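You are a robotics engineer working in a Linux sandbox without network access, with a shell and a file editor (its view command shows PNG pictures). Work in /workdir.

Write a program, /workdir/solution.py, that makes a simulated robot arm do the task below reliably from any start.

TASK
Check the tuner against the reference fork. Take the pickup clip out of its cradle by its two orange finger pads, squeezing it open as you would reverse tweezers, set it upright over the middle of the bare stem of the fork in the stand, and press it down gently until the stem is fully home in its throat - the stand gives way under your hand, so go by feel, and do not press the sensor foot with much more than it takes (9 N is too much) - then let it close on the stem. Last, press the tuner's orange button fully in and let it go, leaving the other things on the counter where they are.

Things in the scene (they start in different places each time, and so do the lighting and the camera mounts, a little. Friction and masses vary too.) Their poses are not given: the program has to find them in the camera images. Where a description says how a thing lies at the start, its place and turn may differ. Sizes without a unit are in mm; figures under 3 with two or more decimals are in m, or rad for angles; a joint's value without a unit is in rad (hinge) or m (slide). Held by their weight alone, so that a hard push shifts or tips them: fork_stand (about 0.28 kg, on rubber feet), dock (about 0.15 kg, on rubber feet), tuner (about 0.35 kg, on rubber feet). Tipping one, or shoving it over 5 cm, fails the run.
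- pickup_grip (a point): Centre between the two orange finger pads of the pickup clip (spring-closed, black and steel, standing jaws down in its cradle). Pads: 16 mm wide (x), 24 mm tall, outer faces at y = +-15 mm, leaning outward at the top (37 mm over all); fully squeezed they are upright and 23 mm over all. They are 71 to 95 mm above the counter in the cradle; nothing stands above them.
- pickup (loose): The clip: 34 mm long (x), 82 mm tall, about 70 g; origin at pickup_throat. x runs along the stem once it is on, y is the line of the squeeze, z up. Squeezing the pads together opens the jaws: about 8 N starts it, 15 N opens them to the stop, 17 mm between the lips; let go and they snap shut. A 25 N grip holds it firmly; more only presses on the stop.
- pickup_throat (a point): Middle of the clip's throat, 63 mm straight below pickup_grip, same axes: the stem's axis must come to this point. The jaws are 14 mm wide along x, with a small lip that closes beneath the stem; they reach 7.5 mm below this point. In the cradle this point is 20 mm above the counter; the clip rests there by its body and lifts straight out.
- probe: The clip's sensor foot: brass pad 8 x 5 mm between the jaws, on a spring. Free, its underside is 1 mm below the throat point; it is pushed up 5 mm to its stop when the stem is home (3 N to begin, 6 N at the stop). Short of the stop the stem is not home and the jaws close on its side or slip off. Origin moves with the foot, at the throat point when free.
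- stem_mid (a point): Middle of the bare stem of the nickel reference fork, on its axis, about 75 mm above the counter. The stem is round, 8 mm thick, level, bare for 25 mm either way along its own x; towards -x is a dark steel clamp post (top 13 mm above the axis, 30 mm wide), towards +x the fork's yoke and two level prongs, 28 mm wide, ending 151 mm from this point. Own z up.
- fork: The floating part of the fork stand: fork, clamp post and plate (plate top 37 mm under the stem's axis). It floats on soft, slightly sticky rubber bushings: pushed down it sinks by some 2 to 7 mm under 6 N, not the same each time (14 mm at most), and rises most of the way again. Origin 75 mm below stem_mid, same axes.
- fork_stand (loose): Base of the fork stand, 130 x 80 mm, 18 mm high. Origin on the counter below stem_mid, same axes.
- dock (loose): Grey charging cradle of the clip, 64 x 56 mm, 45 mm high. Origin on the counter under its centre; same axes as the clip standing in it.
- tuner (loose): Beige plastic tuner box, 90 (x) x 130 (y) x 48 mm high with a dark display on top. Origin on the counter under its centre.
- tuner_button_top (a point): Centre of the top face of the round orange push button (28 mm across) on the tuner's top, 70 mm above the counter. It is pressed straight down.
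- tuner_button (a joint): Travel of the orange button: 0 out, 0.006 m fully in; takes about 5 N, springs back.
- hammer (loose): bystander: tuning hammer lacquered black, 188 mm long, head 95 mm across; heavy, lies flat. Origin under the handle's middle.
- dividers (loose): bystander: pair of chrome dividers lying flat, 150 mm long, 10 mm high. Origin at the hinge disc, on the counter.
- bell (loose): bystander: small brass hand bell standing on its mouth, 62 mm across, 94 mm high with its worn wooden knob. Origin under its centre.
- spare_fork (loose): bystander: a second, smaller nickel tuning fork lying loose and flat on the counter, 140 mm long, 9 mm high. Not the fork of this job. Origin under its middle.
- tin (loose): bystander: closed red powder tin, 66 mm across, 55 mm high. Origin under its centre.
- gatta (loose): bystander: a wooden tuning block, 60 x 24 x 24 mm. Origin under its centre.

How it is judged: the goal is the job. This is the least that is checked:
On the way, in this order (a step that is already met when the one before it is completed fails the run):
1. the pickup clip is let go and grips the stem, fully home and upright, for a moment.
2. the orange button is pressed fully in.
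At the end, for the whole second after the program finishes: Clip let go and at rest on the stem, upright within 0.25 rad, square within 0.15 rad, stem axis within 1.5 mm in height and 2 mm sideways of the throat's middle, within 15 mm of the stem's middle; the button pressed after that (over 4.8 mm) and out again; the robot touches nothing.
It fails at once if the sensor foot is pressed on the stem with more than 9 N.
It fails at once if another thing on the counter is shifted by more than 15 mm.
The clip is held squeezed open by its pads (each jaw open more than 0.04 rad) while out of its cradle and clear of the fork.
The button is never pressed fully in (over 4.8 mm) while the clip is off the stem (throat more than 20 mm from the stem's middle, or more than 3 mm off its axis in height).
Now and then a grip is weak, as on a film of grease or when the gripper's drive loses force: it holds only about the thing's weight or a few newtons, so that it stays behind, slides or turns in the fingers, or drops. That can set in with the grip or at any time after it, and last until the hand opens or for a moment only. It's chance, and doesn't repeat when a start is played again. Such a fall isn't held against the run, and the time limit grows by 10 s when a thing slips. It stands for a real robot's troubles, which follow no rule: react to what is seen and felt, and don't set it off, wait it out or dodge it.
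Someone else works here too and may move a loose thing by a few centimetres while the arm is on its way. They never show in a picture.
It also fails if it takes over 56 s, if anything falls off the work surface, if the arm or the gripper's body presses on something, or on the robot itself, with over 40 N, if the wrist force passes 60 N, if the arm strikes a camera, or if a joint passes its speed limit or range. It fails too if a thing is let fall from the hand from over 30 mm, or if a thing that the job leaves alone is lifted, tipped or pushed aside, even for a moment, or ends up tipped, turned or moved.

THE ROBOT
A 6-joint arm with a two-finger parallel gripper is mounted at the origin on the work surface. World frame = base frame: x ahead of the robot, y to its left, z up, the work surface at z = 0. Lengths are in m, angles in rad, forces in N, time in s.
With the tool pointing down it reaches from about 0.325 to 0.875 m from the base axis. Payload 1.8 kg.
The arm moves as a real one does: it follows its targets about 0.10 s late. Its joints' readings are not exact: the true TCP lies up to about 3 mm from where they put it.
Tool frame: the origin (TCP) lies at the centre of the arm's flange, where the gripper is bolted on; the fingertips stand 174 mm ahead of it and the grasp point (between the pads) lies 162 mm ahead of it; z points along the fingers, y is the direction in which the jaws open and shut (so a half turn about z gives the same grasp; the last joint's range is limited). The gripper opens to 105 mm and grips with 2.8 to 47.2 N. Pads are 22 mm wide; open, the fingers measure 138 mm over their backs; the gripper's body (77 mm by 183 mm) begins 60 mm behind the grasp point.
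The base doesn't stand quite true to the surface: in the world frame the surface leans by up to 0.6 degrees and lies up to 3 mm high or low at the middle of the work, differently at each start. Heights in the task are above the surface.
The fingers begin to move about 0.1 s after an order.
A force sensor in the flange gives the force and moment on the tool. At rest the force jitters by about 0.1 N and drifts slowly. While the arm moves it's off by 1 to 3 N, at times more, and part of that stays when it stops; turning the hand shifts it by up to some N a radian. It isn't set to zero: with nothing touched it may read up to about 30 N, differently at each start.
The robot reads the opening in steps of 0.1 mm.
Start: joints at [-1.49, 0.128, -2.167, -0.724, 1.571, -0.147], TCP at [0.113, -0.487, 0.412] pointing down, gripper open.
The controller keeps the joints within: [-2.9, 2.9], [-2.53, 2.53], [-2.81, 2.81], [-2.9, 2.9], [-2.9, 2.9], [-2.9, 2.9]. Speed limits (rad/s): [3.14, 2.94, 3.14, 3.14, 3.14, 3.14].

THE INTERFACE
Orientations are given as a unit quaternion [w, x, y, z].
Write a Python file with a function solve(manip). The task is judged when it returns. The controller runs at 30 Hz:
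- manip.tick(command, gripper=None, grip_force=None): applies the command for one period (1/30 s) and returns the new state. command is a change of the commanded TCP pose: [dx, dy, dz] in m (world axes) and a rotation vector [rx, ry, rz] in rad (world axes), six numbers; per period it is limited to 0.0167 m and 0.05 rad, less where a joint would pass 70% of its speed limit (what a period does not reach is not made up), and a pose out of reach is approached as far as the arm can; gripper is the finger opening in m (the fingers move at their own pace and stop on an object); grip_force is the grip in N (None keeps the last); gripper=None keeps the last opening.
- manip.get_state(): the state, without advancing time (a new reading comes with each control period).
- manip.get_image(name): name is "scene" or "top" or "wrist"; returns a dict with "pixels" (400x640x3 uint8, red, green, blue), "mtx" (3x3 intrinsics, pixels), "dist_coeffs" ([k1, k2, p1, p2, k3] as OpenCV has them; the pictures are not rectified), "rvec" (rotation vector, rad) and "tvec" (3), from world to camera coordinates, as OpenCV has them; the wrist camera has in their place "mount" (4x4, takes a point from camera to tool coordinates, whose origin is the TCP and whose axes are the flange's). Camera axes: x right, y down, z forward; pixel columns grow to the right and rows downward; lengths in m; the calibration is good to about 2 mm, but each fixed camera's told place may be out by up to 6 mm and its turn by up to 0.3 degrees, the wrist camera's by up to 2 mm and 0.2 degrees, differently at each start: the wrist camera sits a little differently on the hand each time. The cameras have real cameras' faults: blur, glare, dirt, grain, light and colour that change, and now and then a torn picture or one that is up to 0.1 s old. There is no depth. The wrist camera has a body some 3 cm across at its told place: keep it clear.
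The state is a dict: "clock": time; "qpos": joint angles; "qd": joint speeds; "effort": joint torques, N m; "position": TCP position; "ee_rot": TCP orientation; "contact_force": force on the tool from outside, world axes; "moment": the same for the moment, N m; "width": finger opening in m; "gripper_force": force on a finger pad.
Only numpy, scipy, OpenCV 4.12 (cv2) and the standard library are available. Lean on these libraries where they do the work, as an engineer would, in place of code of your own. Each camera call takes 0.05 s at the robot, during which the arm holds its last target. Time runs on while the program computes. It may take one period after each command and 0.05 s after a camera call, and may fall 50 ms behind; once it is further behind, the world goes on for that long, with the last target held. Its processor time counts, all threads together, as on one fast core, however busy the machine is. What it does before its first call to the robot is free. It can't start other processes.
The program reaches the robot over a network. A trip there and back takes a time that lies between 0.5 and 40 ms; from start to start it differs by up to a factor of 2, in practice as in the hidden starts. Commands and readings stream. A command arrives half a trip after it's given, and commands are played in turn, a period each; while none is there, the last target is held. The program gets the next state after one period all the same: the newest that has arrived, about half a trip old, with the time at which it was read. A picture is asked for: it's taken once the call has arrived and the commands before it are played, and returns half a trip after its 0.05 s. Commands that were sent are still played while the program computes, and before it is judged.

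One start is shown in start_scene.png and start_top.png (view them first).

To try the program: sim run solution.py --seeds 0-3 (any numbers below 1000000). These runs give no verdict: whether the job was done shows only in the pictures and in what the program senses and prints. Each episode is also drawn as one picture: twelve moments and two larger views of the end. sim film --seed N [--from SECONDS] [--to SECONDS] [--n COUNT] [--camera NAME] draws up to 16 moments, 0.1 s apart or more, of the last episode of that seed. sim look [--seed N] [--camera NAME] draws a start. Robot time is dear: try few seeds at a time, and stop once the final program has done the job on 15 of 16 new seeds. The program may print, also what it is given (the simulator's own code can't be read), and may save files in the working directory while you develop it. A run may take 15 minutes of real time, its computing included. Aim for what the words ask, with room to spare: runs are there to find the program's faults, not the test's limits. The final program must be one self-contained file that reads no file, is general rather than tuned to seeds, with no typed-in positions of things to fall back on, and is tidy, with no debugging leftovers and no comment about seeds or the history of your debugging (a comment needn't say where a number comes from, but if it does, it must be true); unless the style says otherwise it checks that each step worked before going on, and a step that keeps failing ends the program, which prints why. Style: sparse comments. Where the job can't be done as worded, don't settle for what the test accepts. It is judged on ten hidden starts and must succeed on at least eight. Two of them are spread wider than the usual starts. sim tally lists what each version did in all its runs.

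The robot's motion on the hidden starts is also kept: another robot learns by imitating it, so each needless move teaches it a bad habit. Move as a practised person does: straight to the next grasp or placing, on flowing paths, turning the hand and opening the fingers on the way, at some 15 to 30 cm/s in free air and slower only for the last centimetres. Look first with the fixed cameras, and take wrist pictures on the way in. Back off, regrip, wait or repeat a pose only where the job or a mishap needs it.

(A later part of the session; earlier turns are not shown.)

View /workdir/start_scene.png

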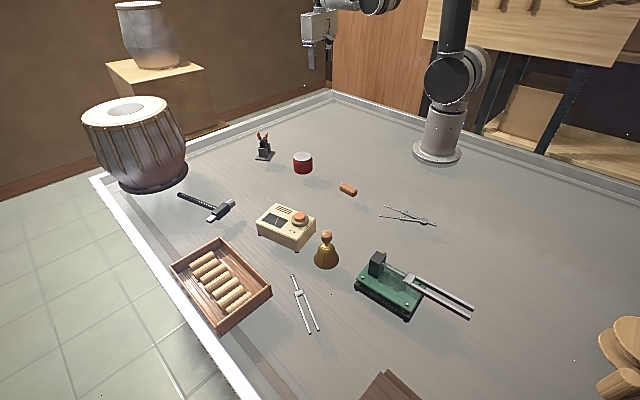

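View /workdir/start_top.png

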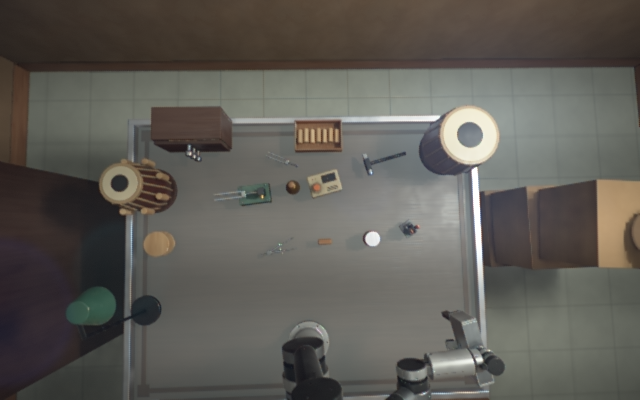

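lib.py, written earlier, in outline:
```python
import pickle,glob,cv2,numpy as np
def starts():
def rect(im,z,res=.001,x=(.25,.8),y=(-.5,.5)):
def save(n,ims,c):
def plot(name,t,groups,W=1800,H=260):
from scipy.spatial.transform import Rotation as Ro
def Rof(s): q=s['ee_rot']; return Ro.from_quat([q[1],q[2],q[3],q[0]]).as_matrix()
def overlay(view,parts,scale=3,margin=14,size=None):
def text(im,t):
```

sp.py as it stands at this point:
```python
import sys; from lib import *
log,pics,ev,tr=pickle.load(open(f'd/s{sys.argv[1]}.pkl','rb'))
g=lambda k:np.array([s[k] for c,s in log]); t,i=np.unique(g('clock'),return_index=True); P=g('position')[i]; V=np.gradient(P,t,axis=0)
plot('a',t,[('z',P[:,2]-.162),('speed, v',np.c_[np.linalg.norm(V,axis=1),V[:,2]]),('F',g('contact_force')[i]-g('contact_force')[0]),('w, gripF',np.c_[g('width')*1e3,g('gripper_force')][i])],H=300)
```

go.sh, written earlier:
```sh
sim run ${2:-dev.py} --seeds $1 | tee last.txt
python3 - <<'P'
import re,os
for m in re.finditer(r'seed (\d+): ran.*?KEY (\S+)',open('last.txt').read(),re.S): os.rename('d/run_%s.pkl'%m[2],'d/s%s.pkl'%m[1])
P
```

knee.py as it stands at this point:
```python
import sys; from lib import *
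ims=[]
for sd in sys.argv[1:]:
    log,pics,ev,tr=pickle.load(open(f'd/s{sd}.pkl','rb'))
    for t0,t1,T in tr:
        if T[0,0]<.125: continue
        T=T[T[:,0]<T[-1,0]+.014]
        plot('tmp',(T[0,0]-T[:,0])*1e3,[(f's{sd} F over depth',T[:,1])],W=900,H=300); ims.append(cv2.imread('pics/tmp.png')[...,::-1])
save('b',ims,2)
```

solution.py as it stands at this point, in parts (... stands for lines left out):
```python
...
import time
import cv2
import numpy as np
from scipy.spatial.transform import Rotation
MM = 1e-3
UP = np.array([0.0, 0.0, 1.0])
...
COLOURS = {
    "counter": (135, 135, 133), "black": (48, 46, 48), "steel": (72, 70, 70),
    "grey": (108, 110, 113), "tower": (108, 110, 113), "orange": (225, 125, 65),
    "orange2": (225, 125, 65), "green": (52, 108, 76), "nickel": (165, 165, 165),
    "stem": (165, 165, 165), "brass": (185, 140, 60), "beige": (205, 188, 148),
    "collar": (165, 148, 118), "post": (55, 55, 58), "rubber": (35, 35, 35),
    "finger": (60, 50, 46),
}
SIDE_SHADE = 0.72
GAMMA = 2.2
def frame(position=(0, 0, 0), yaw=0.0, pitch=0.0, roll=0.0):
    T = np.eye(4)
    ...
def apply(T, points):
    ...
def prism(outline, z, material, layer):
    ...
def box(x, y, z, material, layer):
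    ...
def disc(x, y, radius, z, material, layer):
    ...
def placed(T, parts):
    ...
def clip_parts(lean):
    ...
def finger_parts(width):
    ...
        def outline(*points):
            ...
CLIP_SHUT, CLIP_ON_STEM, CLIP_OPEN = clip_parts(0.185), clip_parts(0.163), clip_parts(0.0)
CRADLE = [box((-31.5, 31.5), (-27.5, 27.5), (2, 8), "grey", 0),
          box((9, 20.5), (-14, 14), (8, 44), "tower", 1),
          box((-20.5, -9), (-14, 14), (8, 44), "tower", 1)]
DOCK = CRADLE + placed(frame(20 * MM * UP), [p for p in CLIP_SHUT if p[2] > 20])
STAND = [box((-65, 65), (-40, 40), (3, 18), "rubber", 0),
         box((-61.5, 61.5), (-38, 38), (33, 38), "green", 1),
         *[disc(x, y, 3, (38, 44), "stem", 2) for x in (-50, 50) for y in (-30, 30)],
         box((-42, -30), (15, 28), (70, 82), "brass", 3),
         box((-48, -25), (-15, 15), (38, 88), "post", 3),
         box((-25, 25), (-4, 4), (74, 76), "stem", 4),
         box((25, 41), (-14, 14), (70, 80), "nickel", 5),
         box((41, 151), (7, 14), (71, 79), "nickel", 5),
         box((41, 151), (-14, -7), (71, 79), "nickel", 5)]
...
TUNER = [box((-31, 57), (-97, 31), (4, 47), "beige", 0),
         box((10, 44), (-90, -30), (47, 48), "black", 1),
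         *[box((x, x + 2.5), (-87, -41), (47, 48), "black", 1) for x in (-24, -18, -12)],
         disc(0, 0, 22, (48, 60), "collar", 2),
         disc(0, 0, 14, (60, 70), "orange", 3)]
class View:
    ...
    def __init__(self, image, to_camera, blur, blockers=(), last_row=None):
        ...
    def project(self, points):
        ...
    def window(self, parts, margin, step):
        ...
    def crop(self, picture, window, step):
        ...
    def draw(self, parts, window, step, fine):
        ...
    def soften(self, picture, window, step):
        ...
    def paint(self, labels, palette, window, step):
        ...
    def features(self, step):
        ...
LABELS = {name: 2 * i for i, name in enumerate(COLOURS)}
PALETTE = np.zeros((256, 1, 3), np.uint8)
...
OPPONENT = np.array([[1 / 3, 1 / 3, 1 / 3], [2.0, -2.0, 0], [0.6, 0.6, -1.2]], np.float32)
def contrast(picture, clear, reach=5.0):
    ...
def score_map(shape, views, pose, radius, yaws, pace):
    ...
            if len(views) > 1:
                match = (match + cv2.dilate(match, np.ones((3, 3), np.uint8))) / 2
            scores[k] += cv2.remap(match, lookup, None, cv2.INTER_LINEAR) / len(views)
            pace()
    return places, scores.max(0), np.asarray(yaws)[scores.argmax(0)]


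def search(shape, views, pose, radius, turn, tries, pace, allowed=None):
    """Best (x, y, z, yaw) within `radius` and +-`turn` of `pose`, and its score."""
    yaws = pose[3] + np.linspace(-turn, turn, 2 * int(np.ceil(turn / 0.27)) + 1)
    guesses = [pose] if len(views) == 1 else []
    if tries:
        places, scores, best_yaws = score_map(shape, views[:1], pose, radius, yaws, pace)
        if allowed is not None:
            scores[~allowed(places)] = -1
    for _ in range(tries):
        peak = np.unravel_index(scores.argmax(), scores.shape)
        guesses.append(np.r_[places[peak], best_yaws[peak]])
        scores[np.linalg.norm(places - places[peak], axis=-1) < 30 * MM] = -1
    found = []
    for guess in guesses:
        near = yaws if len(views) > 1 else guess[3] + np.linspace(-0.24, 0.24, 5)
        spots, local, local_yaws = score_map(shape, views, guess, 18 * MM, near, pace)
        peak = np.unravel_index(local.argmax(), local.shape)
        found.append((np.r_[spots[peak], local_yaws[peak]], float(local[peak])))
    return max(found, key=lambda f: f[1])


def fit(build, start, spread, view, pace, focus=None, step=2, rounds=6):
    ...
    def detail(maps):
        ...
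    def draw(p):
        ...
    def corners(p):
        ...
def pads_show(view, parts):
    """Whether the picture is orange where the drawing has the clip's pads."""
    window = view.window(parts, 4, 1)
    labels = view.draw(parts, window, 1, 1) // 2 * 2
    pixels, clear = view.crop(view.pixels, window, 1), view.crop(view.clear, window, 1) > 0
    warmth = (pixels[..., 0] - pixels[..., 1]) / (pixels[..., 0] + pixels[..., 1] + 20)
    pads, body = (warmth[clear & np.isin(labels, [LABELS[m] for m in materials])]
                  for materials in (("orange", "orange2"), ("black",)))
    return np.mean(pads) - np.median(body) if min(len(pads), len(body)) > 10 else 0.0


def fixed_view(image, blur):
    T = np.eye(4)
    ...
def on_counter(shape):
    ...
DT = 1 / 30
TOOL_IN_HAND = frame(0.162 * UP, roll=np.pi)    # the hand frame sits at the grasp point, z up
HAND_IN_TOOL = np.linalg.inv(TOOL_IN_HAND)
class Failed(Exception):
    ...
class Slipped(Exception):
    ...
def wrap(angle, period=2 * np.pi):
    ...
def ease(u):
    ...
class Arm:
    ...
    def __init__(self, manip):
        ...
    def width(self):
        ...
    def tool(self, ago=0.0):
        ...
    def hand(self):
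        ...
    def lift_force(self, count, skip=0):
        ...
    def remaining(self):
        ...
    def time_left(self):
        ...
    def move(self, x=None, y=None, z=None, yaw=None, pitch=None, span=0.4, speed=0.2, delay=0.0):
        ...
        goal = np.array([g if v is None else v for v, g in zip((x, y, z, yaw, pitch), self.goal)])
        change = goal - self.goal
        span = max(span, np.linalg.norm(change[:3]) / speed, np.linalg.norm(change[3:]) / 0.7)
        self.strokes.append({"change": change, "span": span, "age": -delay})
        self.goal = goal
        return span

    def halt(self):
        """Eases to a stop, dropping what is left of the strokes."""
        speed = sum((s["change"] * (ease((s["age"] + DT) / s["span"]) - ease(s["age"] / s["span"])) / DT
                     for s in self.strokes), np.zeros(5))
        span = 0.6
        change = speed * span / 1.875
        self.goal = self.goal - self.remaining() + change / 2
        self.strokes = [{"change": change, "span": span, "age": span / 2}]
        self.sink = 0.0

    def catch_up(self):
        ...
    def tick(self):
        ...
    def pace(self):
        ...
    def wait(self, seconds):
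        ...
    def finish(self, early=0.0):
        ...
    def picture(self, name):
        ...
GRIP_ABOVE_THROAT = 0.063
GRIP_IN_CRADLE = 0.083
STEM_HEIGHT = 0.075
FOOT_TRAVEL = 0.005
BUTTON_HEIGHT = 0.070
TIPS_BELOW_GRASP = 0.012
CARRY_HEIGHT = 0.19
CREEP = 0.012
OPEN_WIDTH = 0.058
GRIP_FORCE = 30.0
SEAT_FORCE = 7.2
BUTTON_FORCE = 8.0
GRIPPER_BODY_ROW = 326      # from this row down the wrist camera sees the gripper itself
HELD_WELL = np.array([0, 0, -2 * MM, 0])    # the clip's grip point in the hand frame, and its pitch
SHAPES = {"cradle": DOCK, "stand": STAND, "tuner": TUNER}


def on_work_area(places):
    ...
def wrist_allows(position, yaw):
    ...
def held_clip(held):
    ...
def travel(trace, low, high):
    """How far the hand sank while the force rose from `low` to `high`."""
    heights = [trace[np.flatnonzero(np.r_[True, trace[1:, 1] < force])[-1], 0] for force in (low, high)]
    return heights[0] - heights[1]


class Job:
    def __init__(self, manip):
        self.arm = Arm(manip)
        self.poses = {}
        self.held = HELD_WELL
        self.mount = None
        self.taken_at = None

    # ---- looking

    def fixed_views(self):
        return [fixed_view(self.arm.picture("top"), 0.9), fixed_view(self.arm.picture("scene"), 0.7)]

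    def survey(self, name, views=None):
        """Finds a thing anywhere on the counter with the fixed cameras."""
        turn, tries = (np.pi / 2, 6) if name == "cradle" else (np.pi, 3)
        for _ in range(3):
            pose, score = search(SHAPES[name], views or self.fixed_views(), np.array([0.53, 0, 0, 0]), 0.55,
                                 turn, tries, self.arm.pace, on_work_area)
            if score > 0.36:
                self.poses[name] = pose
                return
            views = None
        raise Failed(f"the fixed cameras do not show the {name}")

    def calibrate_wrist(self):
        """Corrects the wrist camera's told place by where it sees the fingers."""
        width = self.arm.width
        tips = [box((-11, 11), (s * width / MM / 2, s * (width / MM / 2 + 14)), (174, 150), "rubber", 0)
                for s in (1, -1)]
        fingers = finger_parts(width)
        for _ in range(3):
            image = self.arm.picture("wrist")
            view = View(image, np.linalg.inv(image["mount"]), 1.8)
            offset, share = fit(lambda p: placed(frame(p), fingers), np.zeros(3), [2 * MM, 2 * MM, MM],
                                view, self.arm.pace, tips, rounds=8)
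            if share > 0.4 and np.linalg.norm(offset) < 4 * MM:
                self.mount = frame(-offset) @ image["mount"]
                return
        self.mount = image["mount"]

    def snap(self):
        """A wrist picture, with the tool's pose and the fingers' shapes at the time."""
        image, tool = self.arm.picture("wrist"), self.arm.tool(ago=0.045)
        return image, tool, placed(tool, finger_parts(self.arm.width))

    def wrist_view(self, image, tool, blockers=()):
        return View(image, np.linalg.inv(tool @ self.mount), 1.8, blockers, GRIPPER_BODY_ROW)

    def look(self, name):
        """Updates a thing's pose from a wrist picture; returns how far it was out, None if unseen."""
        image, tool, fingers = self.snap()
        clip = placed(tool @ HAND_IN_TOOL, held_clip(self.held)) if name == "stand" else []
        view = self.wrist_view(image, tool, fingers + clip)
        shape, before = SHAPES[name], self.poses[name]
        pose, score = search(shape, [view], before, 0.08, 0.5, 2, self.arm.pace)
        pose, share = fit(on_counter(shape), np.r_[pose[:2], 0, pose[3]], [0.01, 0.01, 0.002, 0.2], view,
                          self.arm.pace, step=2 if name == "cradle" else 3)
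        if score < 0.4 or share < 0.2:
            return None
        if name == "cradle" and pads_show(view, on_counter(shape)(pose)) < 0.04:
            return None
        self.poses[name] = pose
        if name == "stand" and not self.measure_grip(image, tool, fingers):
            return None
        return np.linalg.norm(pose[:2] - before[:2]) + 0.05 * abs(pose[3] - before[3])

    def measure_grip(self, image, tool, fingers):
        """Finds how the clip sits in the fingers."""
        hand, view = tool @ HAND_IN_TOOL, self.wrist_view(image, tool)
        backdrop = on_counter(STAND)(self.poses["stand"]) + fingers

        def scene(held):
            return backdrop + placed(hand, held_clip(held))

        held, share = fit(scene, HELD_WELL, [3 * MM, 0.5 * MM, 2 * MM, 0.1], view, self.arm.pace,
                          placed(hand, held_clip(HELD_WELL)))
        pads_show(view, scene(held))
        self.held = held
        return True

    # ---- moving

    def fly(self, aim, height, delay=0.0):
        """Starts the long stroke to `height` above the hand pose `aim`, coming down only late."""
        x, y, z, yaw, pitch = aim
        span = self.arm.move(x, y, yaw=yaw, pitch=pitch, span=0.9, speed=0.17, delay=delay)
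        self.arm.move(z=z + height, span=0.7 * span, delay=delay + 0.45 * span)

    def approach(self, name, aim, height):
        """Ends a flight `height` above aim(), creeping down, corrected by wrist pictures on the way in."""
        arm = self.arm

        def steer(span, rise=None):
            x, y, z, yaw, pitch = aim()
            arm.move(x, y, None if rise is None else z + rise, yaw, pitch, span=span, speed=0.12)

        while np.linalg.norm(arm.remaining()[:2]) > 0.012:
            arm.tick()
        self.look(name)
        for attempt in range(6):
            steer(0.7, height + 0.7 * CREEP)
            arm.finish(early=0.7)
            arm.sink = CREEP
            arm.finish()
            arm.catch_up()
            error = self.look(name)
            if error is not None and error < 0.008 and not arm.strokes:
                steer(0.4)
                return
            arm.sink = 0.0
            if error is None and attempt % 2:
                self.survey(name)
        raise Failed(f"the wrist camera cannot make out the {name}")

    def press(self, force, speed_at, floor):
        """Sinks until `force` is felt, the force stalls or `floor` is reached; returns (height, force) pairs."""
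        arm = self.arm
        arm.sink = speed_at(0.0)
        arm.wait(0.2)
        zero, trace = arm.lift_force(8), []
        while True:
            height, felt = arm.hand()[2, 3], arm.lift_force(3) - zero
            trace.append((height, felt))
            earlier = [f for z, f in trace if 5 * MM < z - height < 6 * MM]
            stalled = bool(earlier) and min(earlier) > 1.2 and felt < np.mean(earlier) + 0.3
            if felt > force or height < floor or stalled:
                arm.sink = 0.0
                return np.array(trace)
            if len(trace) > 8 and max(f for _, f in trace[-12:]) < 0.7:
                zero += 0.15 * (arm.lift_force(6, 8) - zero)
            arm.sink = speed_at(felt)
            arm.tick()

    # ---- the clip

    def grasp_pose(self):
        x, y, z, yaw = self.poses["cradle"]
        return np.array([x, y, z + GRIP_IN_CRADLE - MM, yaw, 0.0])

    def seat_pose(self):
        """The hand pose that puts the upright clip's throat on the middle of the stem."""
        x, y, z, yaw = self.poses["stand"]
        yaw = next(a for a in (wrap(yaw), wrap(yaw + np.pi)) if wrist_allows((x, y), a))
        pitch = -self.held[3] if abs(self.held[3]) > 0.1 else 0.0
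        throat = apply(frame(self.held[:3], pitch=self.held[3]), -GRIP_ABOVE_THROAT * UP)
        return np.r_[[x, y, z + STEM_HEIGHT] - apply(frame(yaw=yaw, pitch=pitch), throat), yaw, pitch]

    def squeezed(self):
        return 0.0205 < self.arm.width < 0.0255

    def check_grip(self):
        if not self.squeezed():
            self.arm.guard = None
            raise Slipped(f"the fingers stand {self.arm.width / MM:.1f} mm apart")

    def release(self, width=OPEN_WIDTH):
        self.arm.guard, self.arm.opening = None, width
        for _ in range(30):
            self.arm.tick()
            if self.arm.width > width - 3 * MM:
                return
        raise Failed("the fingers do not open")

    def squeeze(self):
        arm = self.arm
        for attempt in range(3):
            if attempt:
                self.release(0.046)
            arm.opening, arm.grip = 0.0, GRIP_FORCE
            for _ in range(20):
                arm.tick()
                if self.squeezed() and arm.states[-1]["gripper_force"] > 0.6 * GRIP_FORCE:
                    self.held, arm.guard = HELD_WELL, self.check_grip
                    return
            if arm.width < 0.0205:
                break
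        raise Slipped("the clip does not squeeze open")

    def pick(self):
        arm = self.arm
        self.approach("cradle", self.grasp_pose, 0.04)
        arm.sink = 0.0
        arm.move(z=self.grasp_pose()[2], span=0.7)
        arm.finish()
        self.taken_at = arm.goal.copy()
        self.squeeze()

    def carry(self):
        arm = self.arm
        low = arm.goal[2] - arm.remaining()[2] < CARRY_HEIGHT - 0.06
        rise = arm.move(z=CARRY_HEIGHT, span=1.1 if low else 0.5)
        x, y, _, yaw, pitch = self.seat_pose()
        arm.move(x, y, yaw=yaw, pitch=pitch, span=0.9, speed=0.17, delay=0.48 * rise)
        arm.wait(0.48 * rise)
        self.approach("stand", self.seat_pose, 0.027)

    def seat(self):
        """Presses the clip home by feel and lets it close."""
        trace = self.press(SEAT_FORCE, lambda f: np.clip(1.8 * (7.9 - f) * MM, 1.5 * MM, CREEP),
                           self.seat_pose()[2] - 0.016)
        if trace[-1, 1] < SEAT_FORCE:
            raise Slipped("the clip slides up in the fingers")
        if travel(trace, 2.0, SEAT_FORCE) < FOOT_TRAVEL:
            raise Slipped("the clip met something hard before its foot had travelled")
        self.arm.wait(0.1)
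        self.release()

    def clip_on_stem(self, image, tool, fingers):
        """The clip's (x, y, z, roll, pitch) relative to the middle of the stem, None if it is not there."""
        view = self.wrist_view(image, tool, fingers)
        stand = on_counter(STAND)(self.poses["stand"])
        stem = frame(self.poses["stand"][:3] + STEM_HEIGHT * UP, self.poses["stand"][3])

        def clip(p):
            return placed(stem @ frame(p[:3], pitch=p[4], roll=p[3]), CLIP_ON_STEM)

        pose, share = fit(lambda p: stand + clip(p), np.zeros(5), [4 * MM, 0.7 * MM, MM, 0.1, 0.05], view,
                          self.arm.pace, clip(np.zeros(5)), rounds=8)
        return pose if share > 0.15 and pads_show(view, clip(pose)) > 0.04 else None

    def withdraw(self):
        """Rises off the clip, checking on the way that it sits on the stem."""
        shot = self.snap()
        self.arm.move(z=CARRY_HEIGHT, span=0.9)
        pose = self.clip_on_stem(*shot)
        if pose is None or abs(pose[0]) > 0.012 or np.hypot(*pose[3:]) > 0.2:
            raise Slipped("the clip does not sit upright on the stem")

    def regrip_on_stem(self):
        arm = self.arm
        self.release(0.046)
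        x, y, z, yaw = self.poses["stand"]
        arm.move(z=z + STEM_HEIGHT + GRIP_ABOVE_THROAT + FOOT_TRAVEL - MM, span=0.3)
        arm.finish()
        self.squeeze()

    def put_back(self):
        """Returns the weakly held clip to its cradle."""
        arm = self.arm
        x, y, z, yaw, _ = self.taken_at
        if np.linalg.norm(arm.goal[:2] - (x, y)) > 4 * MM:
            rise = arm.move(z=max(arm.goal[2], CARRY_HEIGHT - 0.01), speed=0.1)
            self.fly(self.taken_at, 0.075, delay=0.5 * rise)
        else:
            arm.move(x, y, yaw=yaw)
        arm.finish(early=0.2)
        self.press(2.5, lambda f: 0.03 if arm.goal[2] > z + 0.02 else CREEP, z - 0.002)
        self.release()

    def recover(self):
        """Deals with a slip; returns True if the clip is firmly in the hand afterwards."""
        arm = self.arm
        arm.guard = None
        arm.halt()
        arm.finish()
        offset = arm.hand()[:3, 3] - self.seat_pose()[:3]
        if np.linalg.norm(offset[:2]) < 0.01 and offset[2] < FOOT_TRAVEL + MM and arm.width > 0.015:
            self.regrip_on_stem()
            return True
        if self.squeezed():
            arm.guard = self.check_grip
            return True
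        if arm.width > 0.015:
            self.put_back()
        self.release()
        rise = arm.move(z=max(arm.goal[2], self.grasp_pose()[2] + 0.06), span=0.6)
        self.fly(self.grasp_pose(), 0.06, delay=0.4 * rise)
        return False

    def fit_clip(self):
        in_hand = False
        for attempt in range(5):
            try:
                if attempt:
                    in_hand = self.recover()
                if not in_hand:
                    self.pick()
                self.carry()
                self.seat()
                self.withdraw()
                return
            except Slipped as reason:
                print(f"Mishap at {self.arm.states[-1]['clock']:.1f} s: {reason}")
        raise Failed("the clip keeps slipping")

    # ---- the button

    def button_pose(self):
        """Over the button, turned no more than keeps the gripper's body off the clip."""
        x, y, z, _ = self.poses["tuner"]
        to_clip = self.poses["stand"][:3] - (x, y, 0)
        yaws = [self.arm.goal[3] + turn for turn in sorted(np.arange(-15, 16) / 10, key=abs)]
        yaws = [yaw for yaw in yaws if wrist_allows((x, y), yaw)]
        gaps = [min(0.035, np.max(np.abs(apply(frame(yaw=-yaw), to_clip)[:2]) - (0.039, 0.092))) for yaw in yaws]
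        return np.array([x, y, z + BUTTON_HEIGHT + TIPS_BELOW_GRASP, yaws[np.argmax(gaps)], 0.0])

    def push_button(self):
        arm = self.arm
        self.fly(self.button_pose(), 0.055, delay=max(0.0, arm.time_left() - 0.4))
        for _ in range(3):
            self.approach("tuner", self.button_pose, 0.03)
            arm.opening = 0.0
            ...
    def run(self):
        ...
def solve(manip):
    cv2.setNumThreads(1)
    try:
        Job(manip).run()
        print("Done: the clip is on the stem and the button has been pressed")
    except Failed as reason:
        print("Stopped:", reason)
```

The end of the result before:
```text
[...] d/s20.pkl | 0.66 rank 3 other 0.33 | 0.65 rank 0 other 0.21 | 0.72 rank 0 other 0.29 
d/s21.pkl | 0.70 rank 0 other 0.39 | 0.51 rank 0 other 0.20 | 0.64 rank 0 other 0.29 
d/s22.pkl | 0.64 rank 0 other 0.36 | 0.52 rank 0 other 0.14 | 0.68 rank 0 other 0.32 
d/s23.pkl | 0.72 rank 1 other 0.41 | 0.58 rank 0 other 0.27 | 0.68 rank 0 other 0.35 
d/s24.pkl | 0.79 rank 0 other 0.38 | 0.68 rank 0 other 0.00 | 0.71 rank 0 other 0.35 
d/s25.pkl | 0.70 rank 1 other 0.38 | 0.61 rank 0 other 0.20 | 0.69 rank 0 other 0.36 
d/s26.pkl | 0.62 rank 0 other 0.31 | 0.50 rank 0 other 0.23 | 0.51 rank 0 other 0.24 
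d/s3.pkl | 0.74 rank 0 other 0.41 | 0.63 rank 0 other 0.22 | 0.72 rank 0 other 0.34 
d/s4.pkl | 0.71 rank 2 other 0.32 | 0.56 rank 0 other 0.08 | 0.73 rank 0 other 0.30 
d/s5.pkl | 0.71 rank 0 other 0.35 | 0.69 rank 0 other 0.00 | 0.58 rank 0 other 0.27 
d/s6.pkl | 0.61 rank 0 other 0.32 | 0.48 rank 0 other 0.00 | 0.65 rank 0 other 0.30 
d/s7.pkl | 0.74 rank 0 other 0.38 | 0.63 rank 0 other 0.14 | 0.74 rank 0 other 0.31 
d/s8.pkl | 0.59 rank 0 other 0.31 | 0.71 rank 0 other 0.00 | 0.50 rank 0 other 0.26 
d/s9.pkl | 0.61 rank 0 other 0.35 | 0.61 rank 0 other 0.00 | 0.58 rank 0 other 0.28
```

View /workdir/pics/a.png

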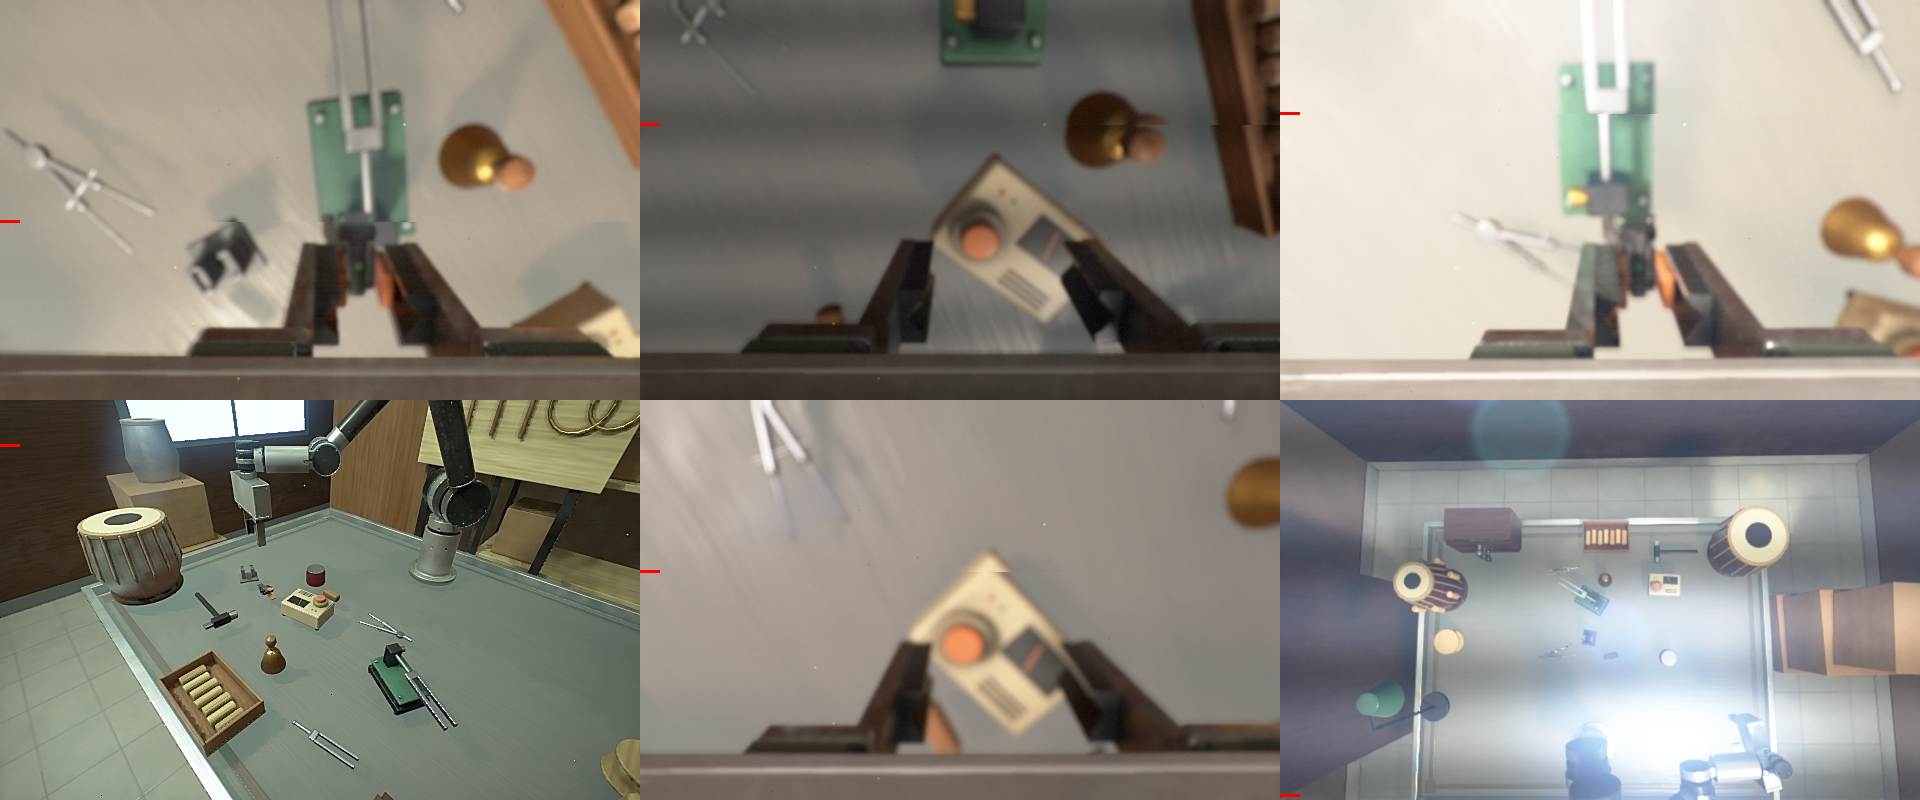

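```bash
cd /workdir; python3 - <<'E'
s=open('solution.py').read()
def R(a,b):
    global s
    assert s.count(a)==1,a
    s=s.replace(a,b)
def B(a,b,new):
    global s
    i=s.index(a); j=s.index(b,i); s=s[:i]+new+s[j:]
B('def search(','def fit(','''def search(shape, views, pose, radius, turn, tries, pace, allowed=None, enough=1.0):
    """Best (x, y, z, yaw) within `radius` and +-`turn` of `pose`, and its score.

    The first view proposes places; each is then scored in its own perspective in all the views.
    """
    yaws = pose[3] + np.linspace(-turn, turn, 2 * int(np.ceil(turn / 0.27)) + 1)
    places, scores, best_yaws = score_map(shape, views[:1], pose, radius, yaws, pace)
    if allowed is not None:
        scores[~allowed(places)] = -1
    guesses = [pose] if len(views) == 1 else []
    for _ in range(tries):
        peak = np.unravel_index(scores.argmax(), scores.shape)
        guesses.append(np.r_[places[peak], best_yaws[peak]])
        scores[np.linalg.norm(places - places[peak], axis=-1) < 30 * MM] = -1
    best, best_score = pose, -1.0
    for guess in guesses:
        near = yaws if len(views) > 1 else guess[3] + np.linspace(-0.24, 0.24, 5)
        spots, local, local_yaws = score_map(shape, views, guess, 18 * MM, near, pace)
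        peak = np.unravel_index(local.argmax(), local.shape)
        if local[peak] > best_score:
            best, best_score = np.r_[spots[peak], local_yaws[peak]], float(local[peak])
        if best_score > enough:
            break
    return best, best_score


''')
R('''    return np.mean(pads) - np.median(body) if min(len(pads), len(body)) > 10 else 0.0''','''    return min(len(pads), len(body)) > 10 and np.mean(pads) - np.median(body) > 0.05''')
R('(np.pi / 2, 6) if','(np.pi / 2, 20) if'); R('(np.pi, 3)','(np.pi, 4)')
R('self.arm.pace, on_work_area)','self.arm.pace, on_work_area, enough=0.53)')
B('    def look(self','    # ---- moving','''    def look(self, name):
        """Updates a thing's pose from a wrist picture; returns whether it was seen."""
        image, tool, fingers = self.snap()
        clip = placed(tool @ HAND_IN_TOOL, held_clip(self.held)) if name == "stand" else []
        view = self.wrist_view(image, tool, fingers + clip)
        shape = SHAPES[name]
        pose, score = search(shape, [view], self.poses[name], 0.08, 0.5, 2, self.arm.pace)
        pose, share = fit(on_counter(shape), np.r_[pose[:2], 0, pose[3]], [0.01, 0.01, 0.002, 0.2], view,
                          self.arm.pace, step=2 if name == "cradle" else 3)
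        if score < 0.4 or share < 0.2 or (name == "cradle" and not pads_show(view, on_counter(shape)(pose))):
            return False
        self.poses[name] = pose
        if name == "stand":
            self.measure_grip(image, tool, fingers)
        return True

    def measure_grip(self, image, tool, fingers):
        """Finds how the clip sits in the fingers, casting wider if it seems to have slid or turned."""
        hand, view = tool @ HAND_IN_TOOL, self.wrist_view(image, tool)
        backdrop = on_counter(STAND)(self.poses["stand"]) + fingers
        focus = placed(hand, held_clip(HELD_WELL))

        def fit_from(start, spread):
            return fit(lambda p: backdrop + placed(hand, held_clip(p)), start, spread, view, self.arm.pace, focus)

        held, share = fit_from(HELD_WELL, [3 * MM, 0.5 * MM, 2 * MM, 0.1])
        if share < 0.35 or np.any(np.abs(held - HELD_WELL) > (5 * MM, 2 * MM, 5 * MM, 0.13)):
            self.arm.sink = 0.0
            starts = ((-2, 0), (-10, 0), (-18, 0), (8, 0), (-4, 0.3), (-4, -0.3))
            held, share = max((fit_from([-MM, 0, z * MM, pitch], [2 * MM, 0.3 * MM, 5 * MM, 0.2])
                               for z, pitch in starts), key=lambda result: result[1])
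        if share > 0.2:
            self.held = held

    def clip_on_stem(self, image, tool, fingers):
        """The clip's (x, y, z, roll, pitch) relative to the middle of the stem, None if it is not there."""
        view = self.wrist_view(image, tool, fingers)
        stand = on_counter(STAND)(self.poses["stand"])
        stem = frame(self.poses["stand"][:3] + STEM_HEIGHT * UP, self.poses["stand"][3])

        def clip(p):
            return placed(stem @ frame(p[:3], pitch=p[4], roll=p[3]), CLIP_ON_STEM)

        for roll in (0, 0.2, -0.2, 0.4, -0.4):
            start = [0, 0, 0, roll, 0]
            pose, share = fit(lambda p: stand + clip(p), start, [4 * MM, 0.7 * MM, MM, 0.1, 0.05], view,
                              self.arm.pace, clip(start), rounds=8)
            if share > 0.15 and pads_show(view, clip(pose)):
                return pose
        return None

''')
R('''            error = self.look(name)
            if error is not None and error < 0.008 and not arm.strokes:
                steer(0.4)
                return
            arm.sink = 0.0
            if error is None and attempt % 2:
''','''            before, seen = aim(), self.look(name)
            if seen and not arm.strokes and np.all(np.abs(aim() - before) < (0.01, 0.01, 0.008, 0.15, 0.15)):
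                steer(0.4)
                return
            arm.sink = 0.0
            if not seen and attempt % 2:
''')
R('''        zero, trace = arm.lift_force(8), []
''','''        zero, trace = min(arm.lift_force(8), arm.lift_force(15, skip=8) + 0.5), []
''')
R('arm.lift_force(6, 8)','arm.lift_force(6, skip=8)')
B('    def seat(self)','    # ---- the button','''    def seat(self):
        """Presses the clip home by feel and lets it close; returns False if it met something hard instead."""
        trace = self.press(SEAT_FORCE, lambda f: np.clip(2.2 * (7.0 - f) * MM, 1.5 * MM, CREEP),
                           self.seat_pose()[2] - 0.018)
        if trace[-1, 1] <= SEAT_FORCE:
            raise Slipped("the clip slides up in the fingers")
        if travel(trace, 2.0, SEAT_FORCE) < FOOT_TRAVEL + 0.7 * MM:
            print("The clip stopped short of home")
            return False
        self.arm.wait(0.1)
        self.release()
        return True

    def withdraw(self):
        """Rises off the clip, checking on the way that it sits on the stem."""
        shot = self.snap()
        self.arm.move(z=CARRY_HEIGHT, span=0.9)
        pose = self.clip_on_stem(*shot)
        if pose is None or abs(pose[0]) > 0.012 or np.hypot(*pose[3:]) > 0.2:
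            raise Slipped("the clip does not sit upright on the stem")

    def regrip_on_stem(self, along=None):
        """Takes a fresh grip on the clip where it stands on the stem."""
        arm = self.arm
        x, y, z, yaw = self.poses["stand"]
        if along is None:
            self.release(REGRIP_WIDTH)
            x, y = arm.goal[:2]
        else:
            self.release(0.1)
            x, y = x + along * np.cos(yaw), y + along * np.sin(yaw)
        arm.move(x, y, z + STEM_HEIGHT + GRIP_ABOVE_THROAT + FOOT_TRAVEL - MM, span=0.3, speed=0.06)
        arm.finish()
        self.squeeze()

    def put_back(self):
        """Returns the weakly held clip to its cradle."""
        arm = self.arm
        x, y, z, yaw, _ = self.taken_at
        if np.linalg.norm(arm.goal[:2] - (x, y)) > 4 * MM:
            rise = arm.move(z=max(arm.goal[2], CARRY_HEIGHT - 0.01), speed=0.1)
            self.fly(self.taken_at, 0.065, delay=0.5 * rise)
        for along in np.array([0, 3, -3, 6, -6]) * MM:
            arm.move(x + along * np.cos(yaw), y + along * np.sin(yaw), yaw=yaw)
            arm.finish()
            trace = self.press(3.0, lambda f: 0.03 if arm.goal[2] > z + 0.015 else CREEP, z - 0.002)
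            if trace[-1, 0] < z + 0.022 or arm.width < 0.015:
                return
            arm.move(z=arm.goal[2] + 0.01, span=0.3)
            arm.finish(early=0.1)
        raise Failed("the clip will not go back into its cradle")

    def recover(self):
        """Deals with a slip; returns whether the clip is firmly in the hand afterwards."""
        arm = self.arm
        arm.guard = None
        place = arm.hand()[:3, 3]
        from_seat = place - self.seat_pose()[:3]
        over_stem = np.linalg.norm(from_seat[:2]) < 0.015
        arm.halt()
        arm.finish()
        holding = arm.opening == 0 and arm.width > 0.015
        if holding and over_stem and from_seat[2] < FOOT_TRAVEL + MM:
            self.regrip_on_stem()
            return True
        if holding and self.squeezed():
            arm.guard = self.check_grip
            return True
        if holding:
            self.put_back()
        self.release()
        if not holding and np.linalg.norm(place[:2] - self.taken_at[:2]) > 0.03:
            pose = self.clip_on_stem(*self.snap()) if over_stem else None
            if pose is None:
                raise Failed("the clip has fallen and cannot be stood up again")
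            self.regrip_on_stem(along=pose[0])
            return True
        rise = arm.move(z=max(arm.goal[2], self.grasp_pose()[2] + 0.05), span=0.6)
        self.fly(self.grasp_pose(), 0.05, delay=0.4 * rise)
        arm.wait(0.7 * rise)
        return False

    def fit_clip(self):
        in_hand = slipped = False
        for _ in range(5):
            try:
                if slipped:
                    in_hand, slipped = self.recover(), False
                if not in_hand:
                    self.pick()
                    in_hand = True
                self.carry()
                if self.seat():
                    self.withdraw()
                    return
            except Slipped as reason:
                print(f"Slip at {self.arm.states[-1]['clock']:.1f} s: {reason}")
                slipped = True
        raise Failed("the clip could not be seated in five tries")

''')
R('self.release(0.046)','self.release(REGRIP_WIDTH)'); R('OPEN_WIDTH = 0.058\n','OPEN_WIDTH = 0.058\nREGRIP_WIDTH = 0.046\n')
R('''        arm.wait(0.48 * rise)
''','''        arm.wait(0.48 * rise)
''')
R('''        Job(manip).run()
''','''        job.run()
''')
R('''    cv2.setNumThreads(1)
''','''    cv2.setNumThreads(1)
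    job = Job(manip)
''')
R('''        print("Stopped:", reason)
''','''        job.arm.stop()
        print("Stopped:", reason)
''')
R('''        arm.guard = None
        place = arm.hand()''','''        place = arm.hand()''')
R('''        arm.halt()
        arm.finish()
''','''        arm.stop()
''')
R('def halt(self)','def stop(self)')
R('''span / 2}]
        self.sink = 0.0
''','''span / 2}]
        self.sink, self.guard = 0.0, None
        self.finish()
''')
open('solution.py','w').write(s)
s=open('dev.py').read()
s=s.replace("pads %.3f","pads %d")
open('dev.py','w').write(s)
E
cat > t6.py <<'E'
# convergence of the in-hand fit when the clip is displaced: shift the assumed hand frame on real pictures
from lib import *; import solution as S; from solution import *
np.set_printoptions(precision=1,suppress=True); cv2.setNumThreads(1)
class A: pace=staticmethod(lambda:0)
hc=S.held_clip
for sd in (8,10,12,14,15):
    log,pics,ev,tr=pickle.load(open(f'd/s{sd}.pkl','rb')); im=pics[ev[5][0]]
    J=Job.__new__(Job); J.arm=A(); J.mount=frame(-ev[0][4])@im['mount']; J.poses={'stand':ev[5][4]}; T=tool(im['s'])
    for dz,dp in ((0,0),(-8,0),(-15,0),(0,.25),(0,-.25)):
        S.held_clip=lambda p:hc(np.array(p)-[0,0,dz*MM,dp]); J.held=HELD_WELL
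        J.measure_grip(im,T,placed(T,finger_parts(.0225))); print(J.held*1e3,end=' ')
    print()
E
OMP_NUM_THREADS=1 python3 t6.py; bash go.sh 27-30; python3 sp.py 27
```

View /workdir/pics/a.png

```text
[ -1.   -0.1  -1.8 -12.7] [ 0.5  0.2 -5.4 -5.3] [ 0.6 -0.2 -3.1 24.9] [ -1.7  -0.2  -2.9 233.7] [  -1.5   -0.2   -2.9 -282.1] 
[-1.1 -0.1 -1.6 -7.6] [ 1.3  0.3 -4.4  7.5] [  2.    0.4  -5.5 -16.8] [-1.5 -0.1 -2.6 60.1] [  -1.2   -0.1   -1.8 -266.3] 
[ -3.6  -1.1  -3.2 -58.2] [ -0.5  -0.7  -5.9 -21.9] [ 2.1  0.  -1.4 85.5] [ -2.8  -0.8  -2.2 202.5] [  -2.8   -0.8   -2.2 -316.9] 
[ -2.8  -0.4  -2.9 -22. ] [ 0.9  0.1 -3.2 18.2] [ -2.3  -0.3 -17.1 -22.6] [-1.9 -0.3 -2.4 99.3] [ -0.9  -0.4  -1.2 -40.9] 
[ -2.   -0.4  -3.6 -23. ] [ 0.4 -0.  -6.2 -1.5] [-1.1  0.2 -2.4 59.1] [ -3.1  -0.5  -5.7 224.6] [  -2.5   -0.3   -2.4 -118.7] 
seed 27: ran (21.25 s, 0.06 s of it while the program computed)
 : {'wrist_N': 12.73, 'joint_speed': 0.2}; upsets: ['fork_stand was moved 32 mm at 7.3 s']
 0.14 fit [0.9 1.3 0.1] 0.65
 0.75 search [ 445. -390. 0. -785.4] 0.69
 1.38 search [ 630. 191. 0. 1309.] 0.63
 1.95 search [542. 15. 0. 261.8] 0.55
 2.61 S0.78 [ 445. -389.8 1. -898. ] 0.70 pads 1
 3.50 S0.82 [ 445.1 -389.5 1.3 -897.7] 0.68 pads 1
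 8.47 S0.72 [ 601.6 211.5 0.1 1362.5] 0.75
 8.63 fit [ -2.4 0.1 -2.6 -28.9] 0.49
 9.53 S0.79 [ 601.6 210.4 -0.4 1356.2] 0.78
 9.73 fit [-1.8 -0. -2.6 -6.7] 0.59
 press 9.73-13.90 start 164.7 touch 147.0 end 137.2 F 7.3 lat [ 0.2 -0.5] w 22.5
 14.62 fit [-1. 0.2 1.9 9.6 5.2] 0.55 pads 1
 16.15 S0.75 [544.3 20.2 -3.5 149.3] 0.68
 17.07 S0.74 [544.5 17.5 -2.3 130.7] 0.48
 press 17.18-19.01 start 107.4 touch 84.8 end 79.1 F 8.4 lat [ 0.4 -0.9] w 0.4
 Done: the clip is on the stem and the button has been pressed
seed 28: ran (21.08 s, 0.06 s of it while the program computed)
 : {'wrist_N': 13.45, 'joint_speed': 0.25}
 0.14 fit [ 1.8 -0.5 0. ] 0.50
 0.75 search [ 430. -264. 0. 785.4] 0.73
 1.35 search [ 585. 115. 0. 1047.2] 0.78
 1.92 search [ 492. -110. 0. 785.4] 0.66
 3.48 S0.64 [ 435.1 -266.4 1.3 772.6] 0.62 pads 1
 4.37 S0.65 [ 434.8 -265.2 0.9 727.8] 0.59 pads 1
 8.27 S0.76 [ 588.6 114.9 1.1 1040. ] 0.69
 8.43 fit [-2.5 -0.2 0.2 -9.5] 0.67
 9.33 S0.73 [ 588. 113.3 -0.9 1031.9] 0.60
 9.50 fit [ -3. -0.5 -1.3 -24.5] 0.53
 press 9.50-13.63 start 163.4 touch 143.3 end 133.8 F 7.3 lat [ 0.3 -0.6] w 22.6
 14.32 fit [ 0.4 0.5 1. -9.8 -15.4] 0.56 pads 1
 16.12 S0.67 [ 497.7 -110.1 -2. 675.9] 0.55
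 17.01 S0.62 [ 497.6 -108.6 2.5 677.2] 0.45
 press 17.11-18.84 start 108.5 touch 85.0 end 79.1 F 8.1 lat [ 0.6 -0.7] w 0.4
 Done: the clip is on the stem and the button has been pressed
seed 29: ran (21.34 s, 0.05 s of it while the program computed)
 : {'wrist_N': 12.4, 'joint_speed': 0.2}
 0.14 fit [-0.1 0.5 -1.5] 0.43
 0.68 search [ 429. -424. 0. -785.4] 0.77
 1.27 search [ 538. 100. 0. 1309.] 0.61
 1.84 search [ 588. -136. 0. 0.] 0.72
 2.43 S0.78 [ 426.4 -418.3 0.4 -676. ] 0.73 pads 1
 3.33 S0.77 [ 426.4 -418.6 3. -685.1] 0.54 pads 1
 7.89 S0.76 [ 536.3 107.8 -1.4 1298.5] 0.70
 8.06 fit [-1.4 -0.2 -2.9 34.4] 0.63
 8.96 S0.72 [ 535.9 108. -1.2 1285.7] 0.67
 9.16 fit [ -1.2 -0.4 -0.8 -39. ] 0.72
 press 9.16-13.69 start 163.4 touch 139.9 end 129.1 F 7.3 lat [ 0.4 -0.5] w 22.5
 14.38 fit [ -0.5 0.1 1.7 -12.8 34. ] 0.76 pads 1
 16.14 S0.79 [ 588.8 -129.5 -2. -37.7] 0.70
 17.10 S0.77 [ 589. -131.3 -4.3 -42.8] 0.69
 press 17.20-19.10 start 108.9 touch 83.4 end 77.8 F 8.2 lat [ 0.5 -0.8] w 0.4
 Done: the clip is on the stem and the button has been pressed
seed 30: ran (23.38 s, 0.07 s of it while the program computed)
 : {'wrist_N': 15.15, 'joint_speed': 0.38}
 0.13 fit [-0.2 0.1 0. ] 0.55
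 0.67 search [503. -2. 0. 0.] 0.67
 1.30 search [ 640. 78. 0. 1570.8] 0.54
 1.83 search [ 500. -365. 0. 0.] 0.65
 3.98 S0.81 [505.5 0.9 -0.3 62.3] 0.76 pads 1
 4.90 S0.69 [505.7 0.9 0.3 27.1] 0.61 pads 1
 8.48 S0.67 [ 645.1 79.7 -0.2 1616.7] 0.51
 8.68 fit [ -3.8 -0.1 -5.8 -43. ] 0.72
 9.57 S0.75 [ 644.9 79.4 -2.4 1643.7] 0.64
 9.77 fit [ -3.4 -0.2 -5.2 -23.8] 0.78
 press 9.77-14.50 start 168.9 touch 142.2 end 131.5 F 7.2 lat [ 0.8 -0.4] w 22.5
 15.18 fit [ 2.7 -0.6 1.4 -12.6 -3.9] 0.75 pads 1
 18.10 S0.55 [ 502.9 -366.1 -1.9 -76.2] 0.44
 19.02 S0.57 [ 504.4 -363.1 -1.3 -34.7] 0.48
 press 19.12-21.15 start 109.0 touch 81.9 end 76.5 F 8.3 lat [-0.4 -0.6] w 0.4
 Done: the clip is on the stem and the button has been pressed
4 run
```

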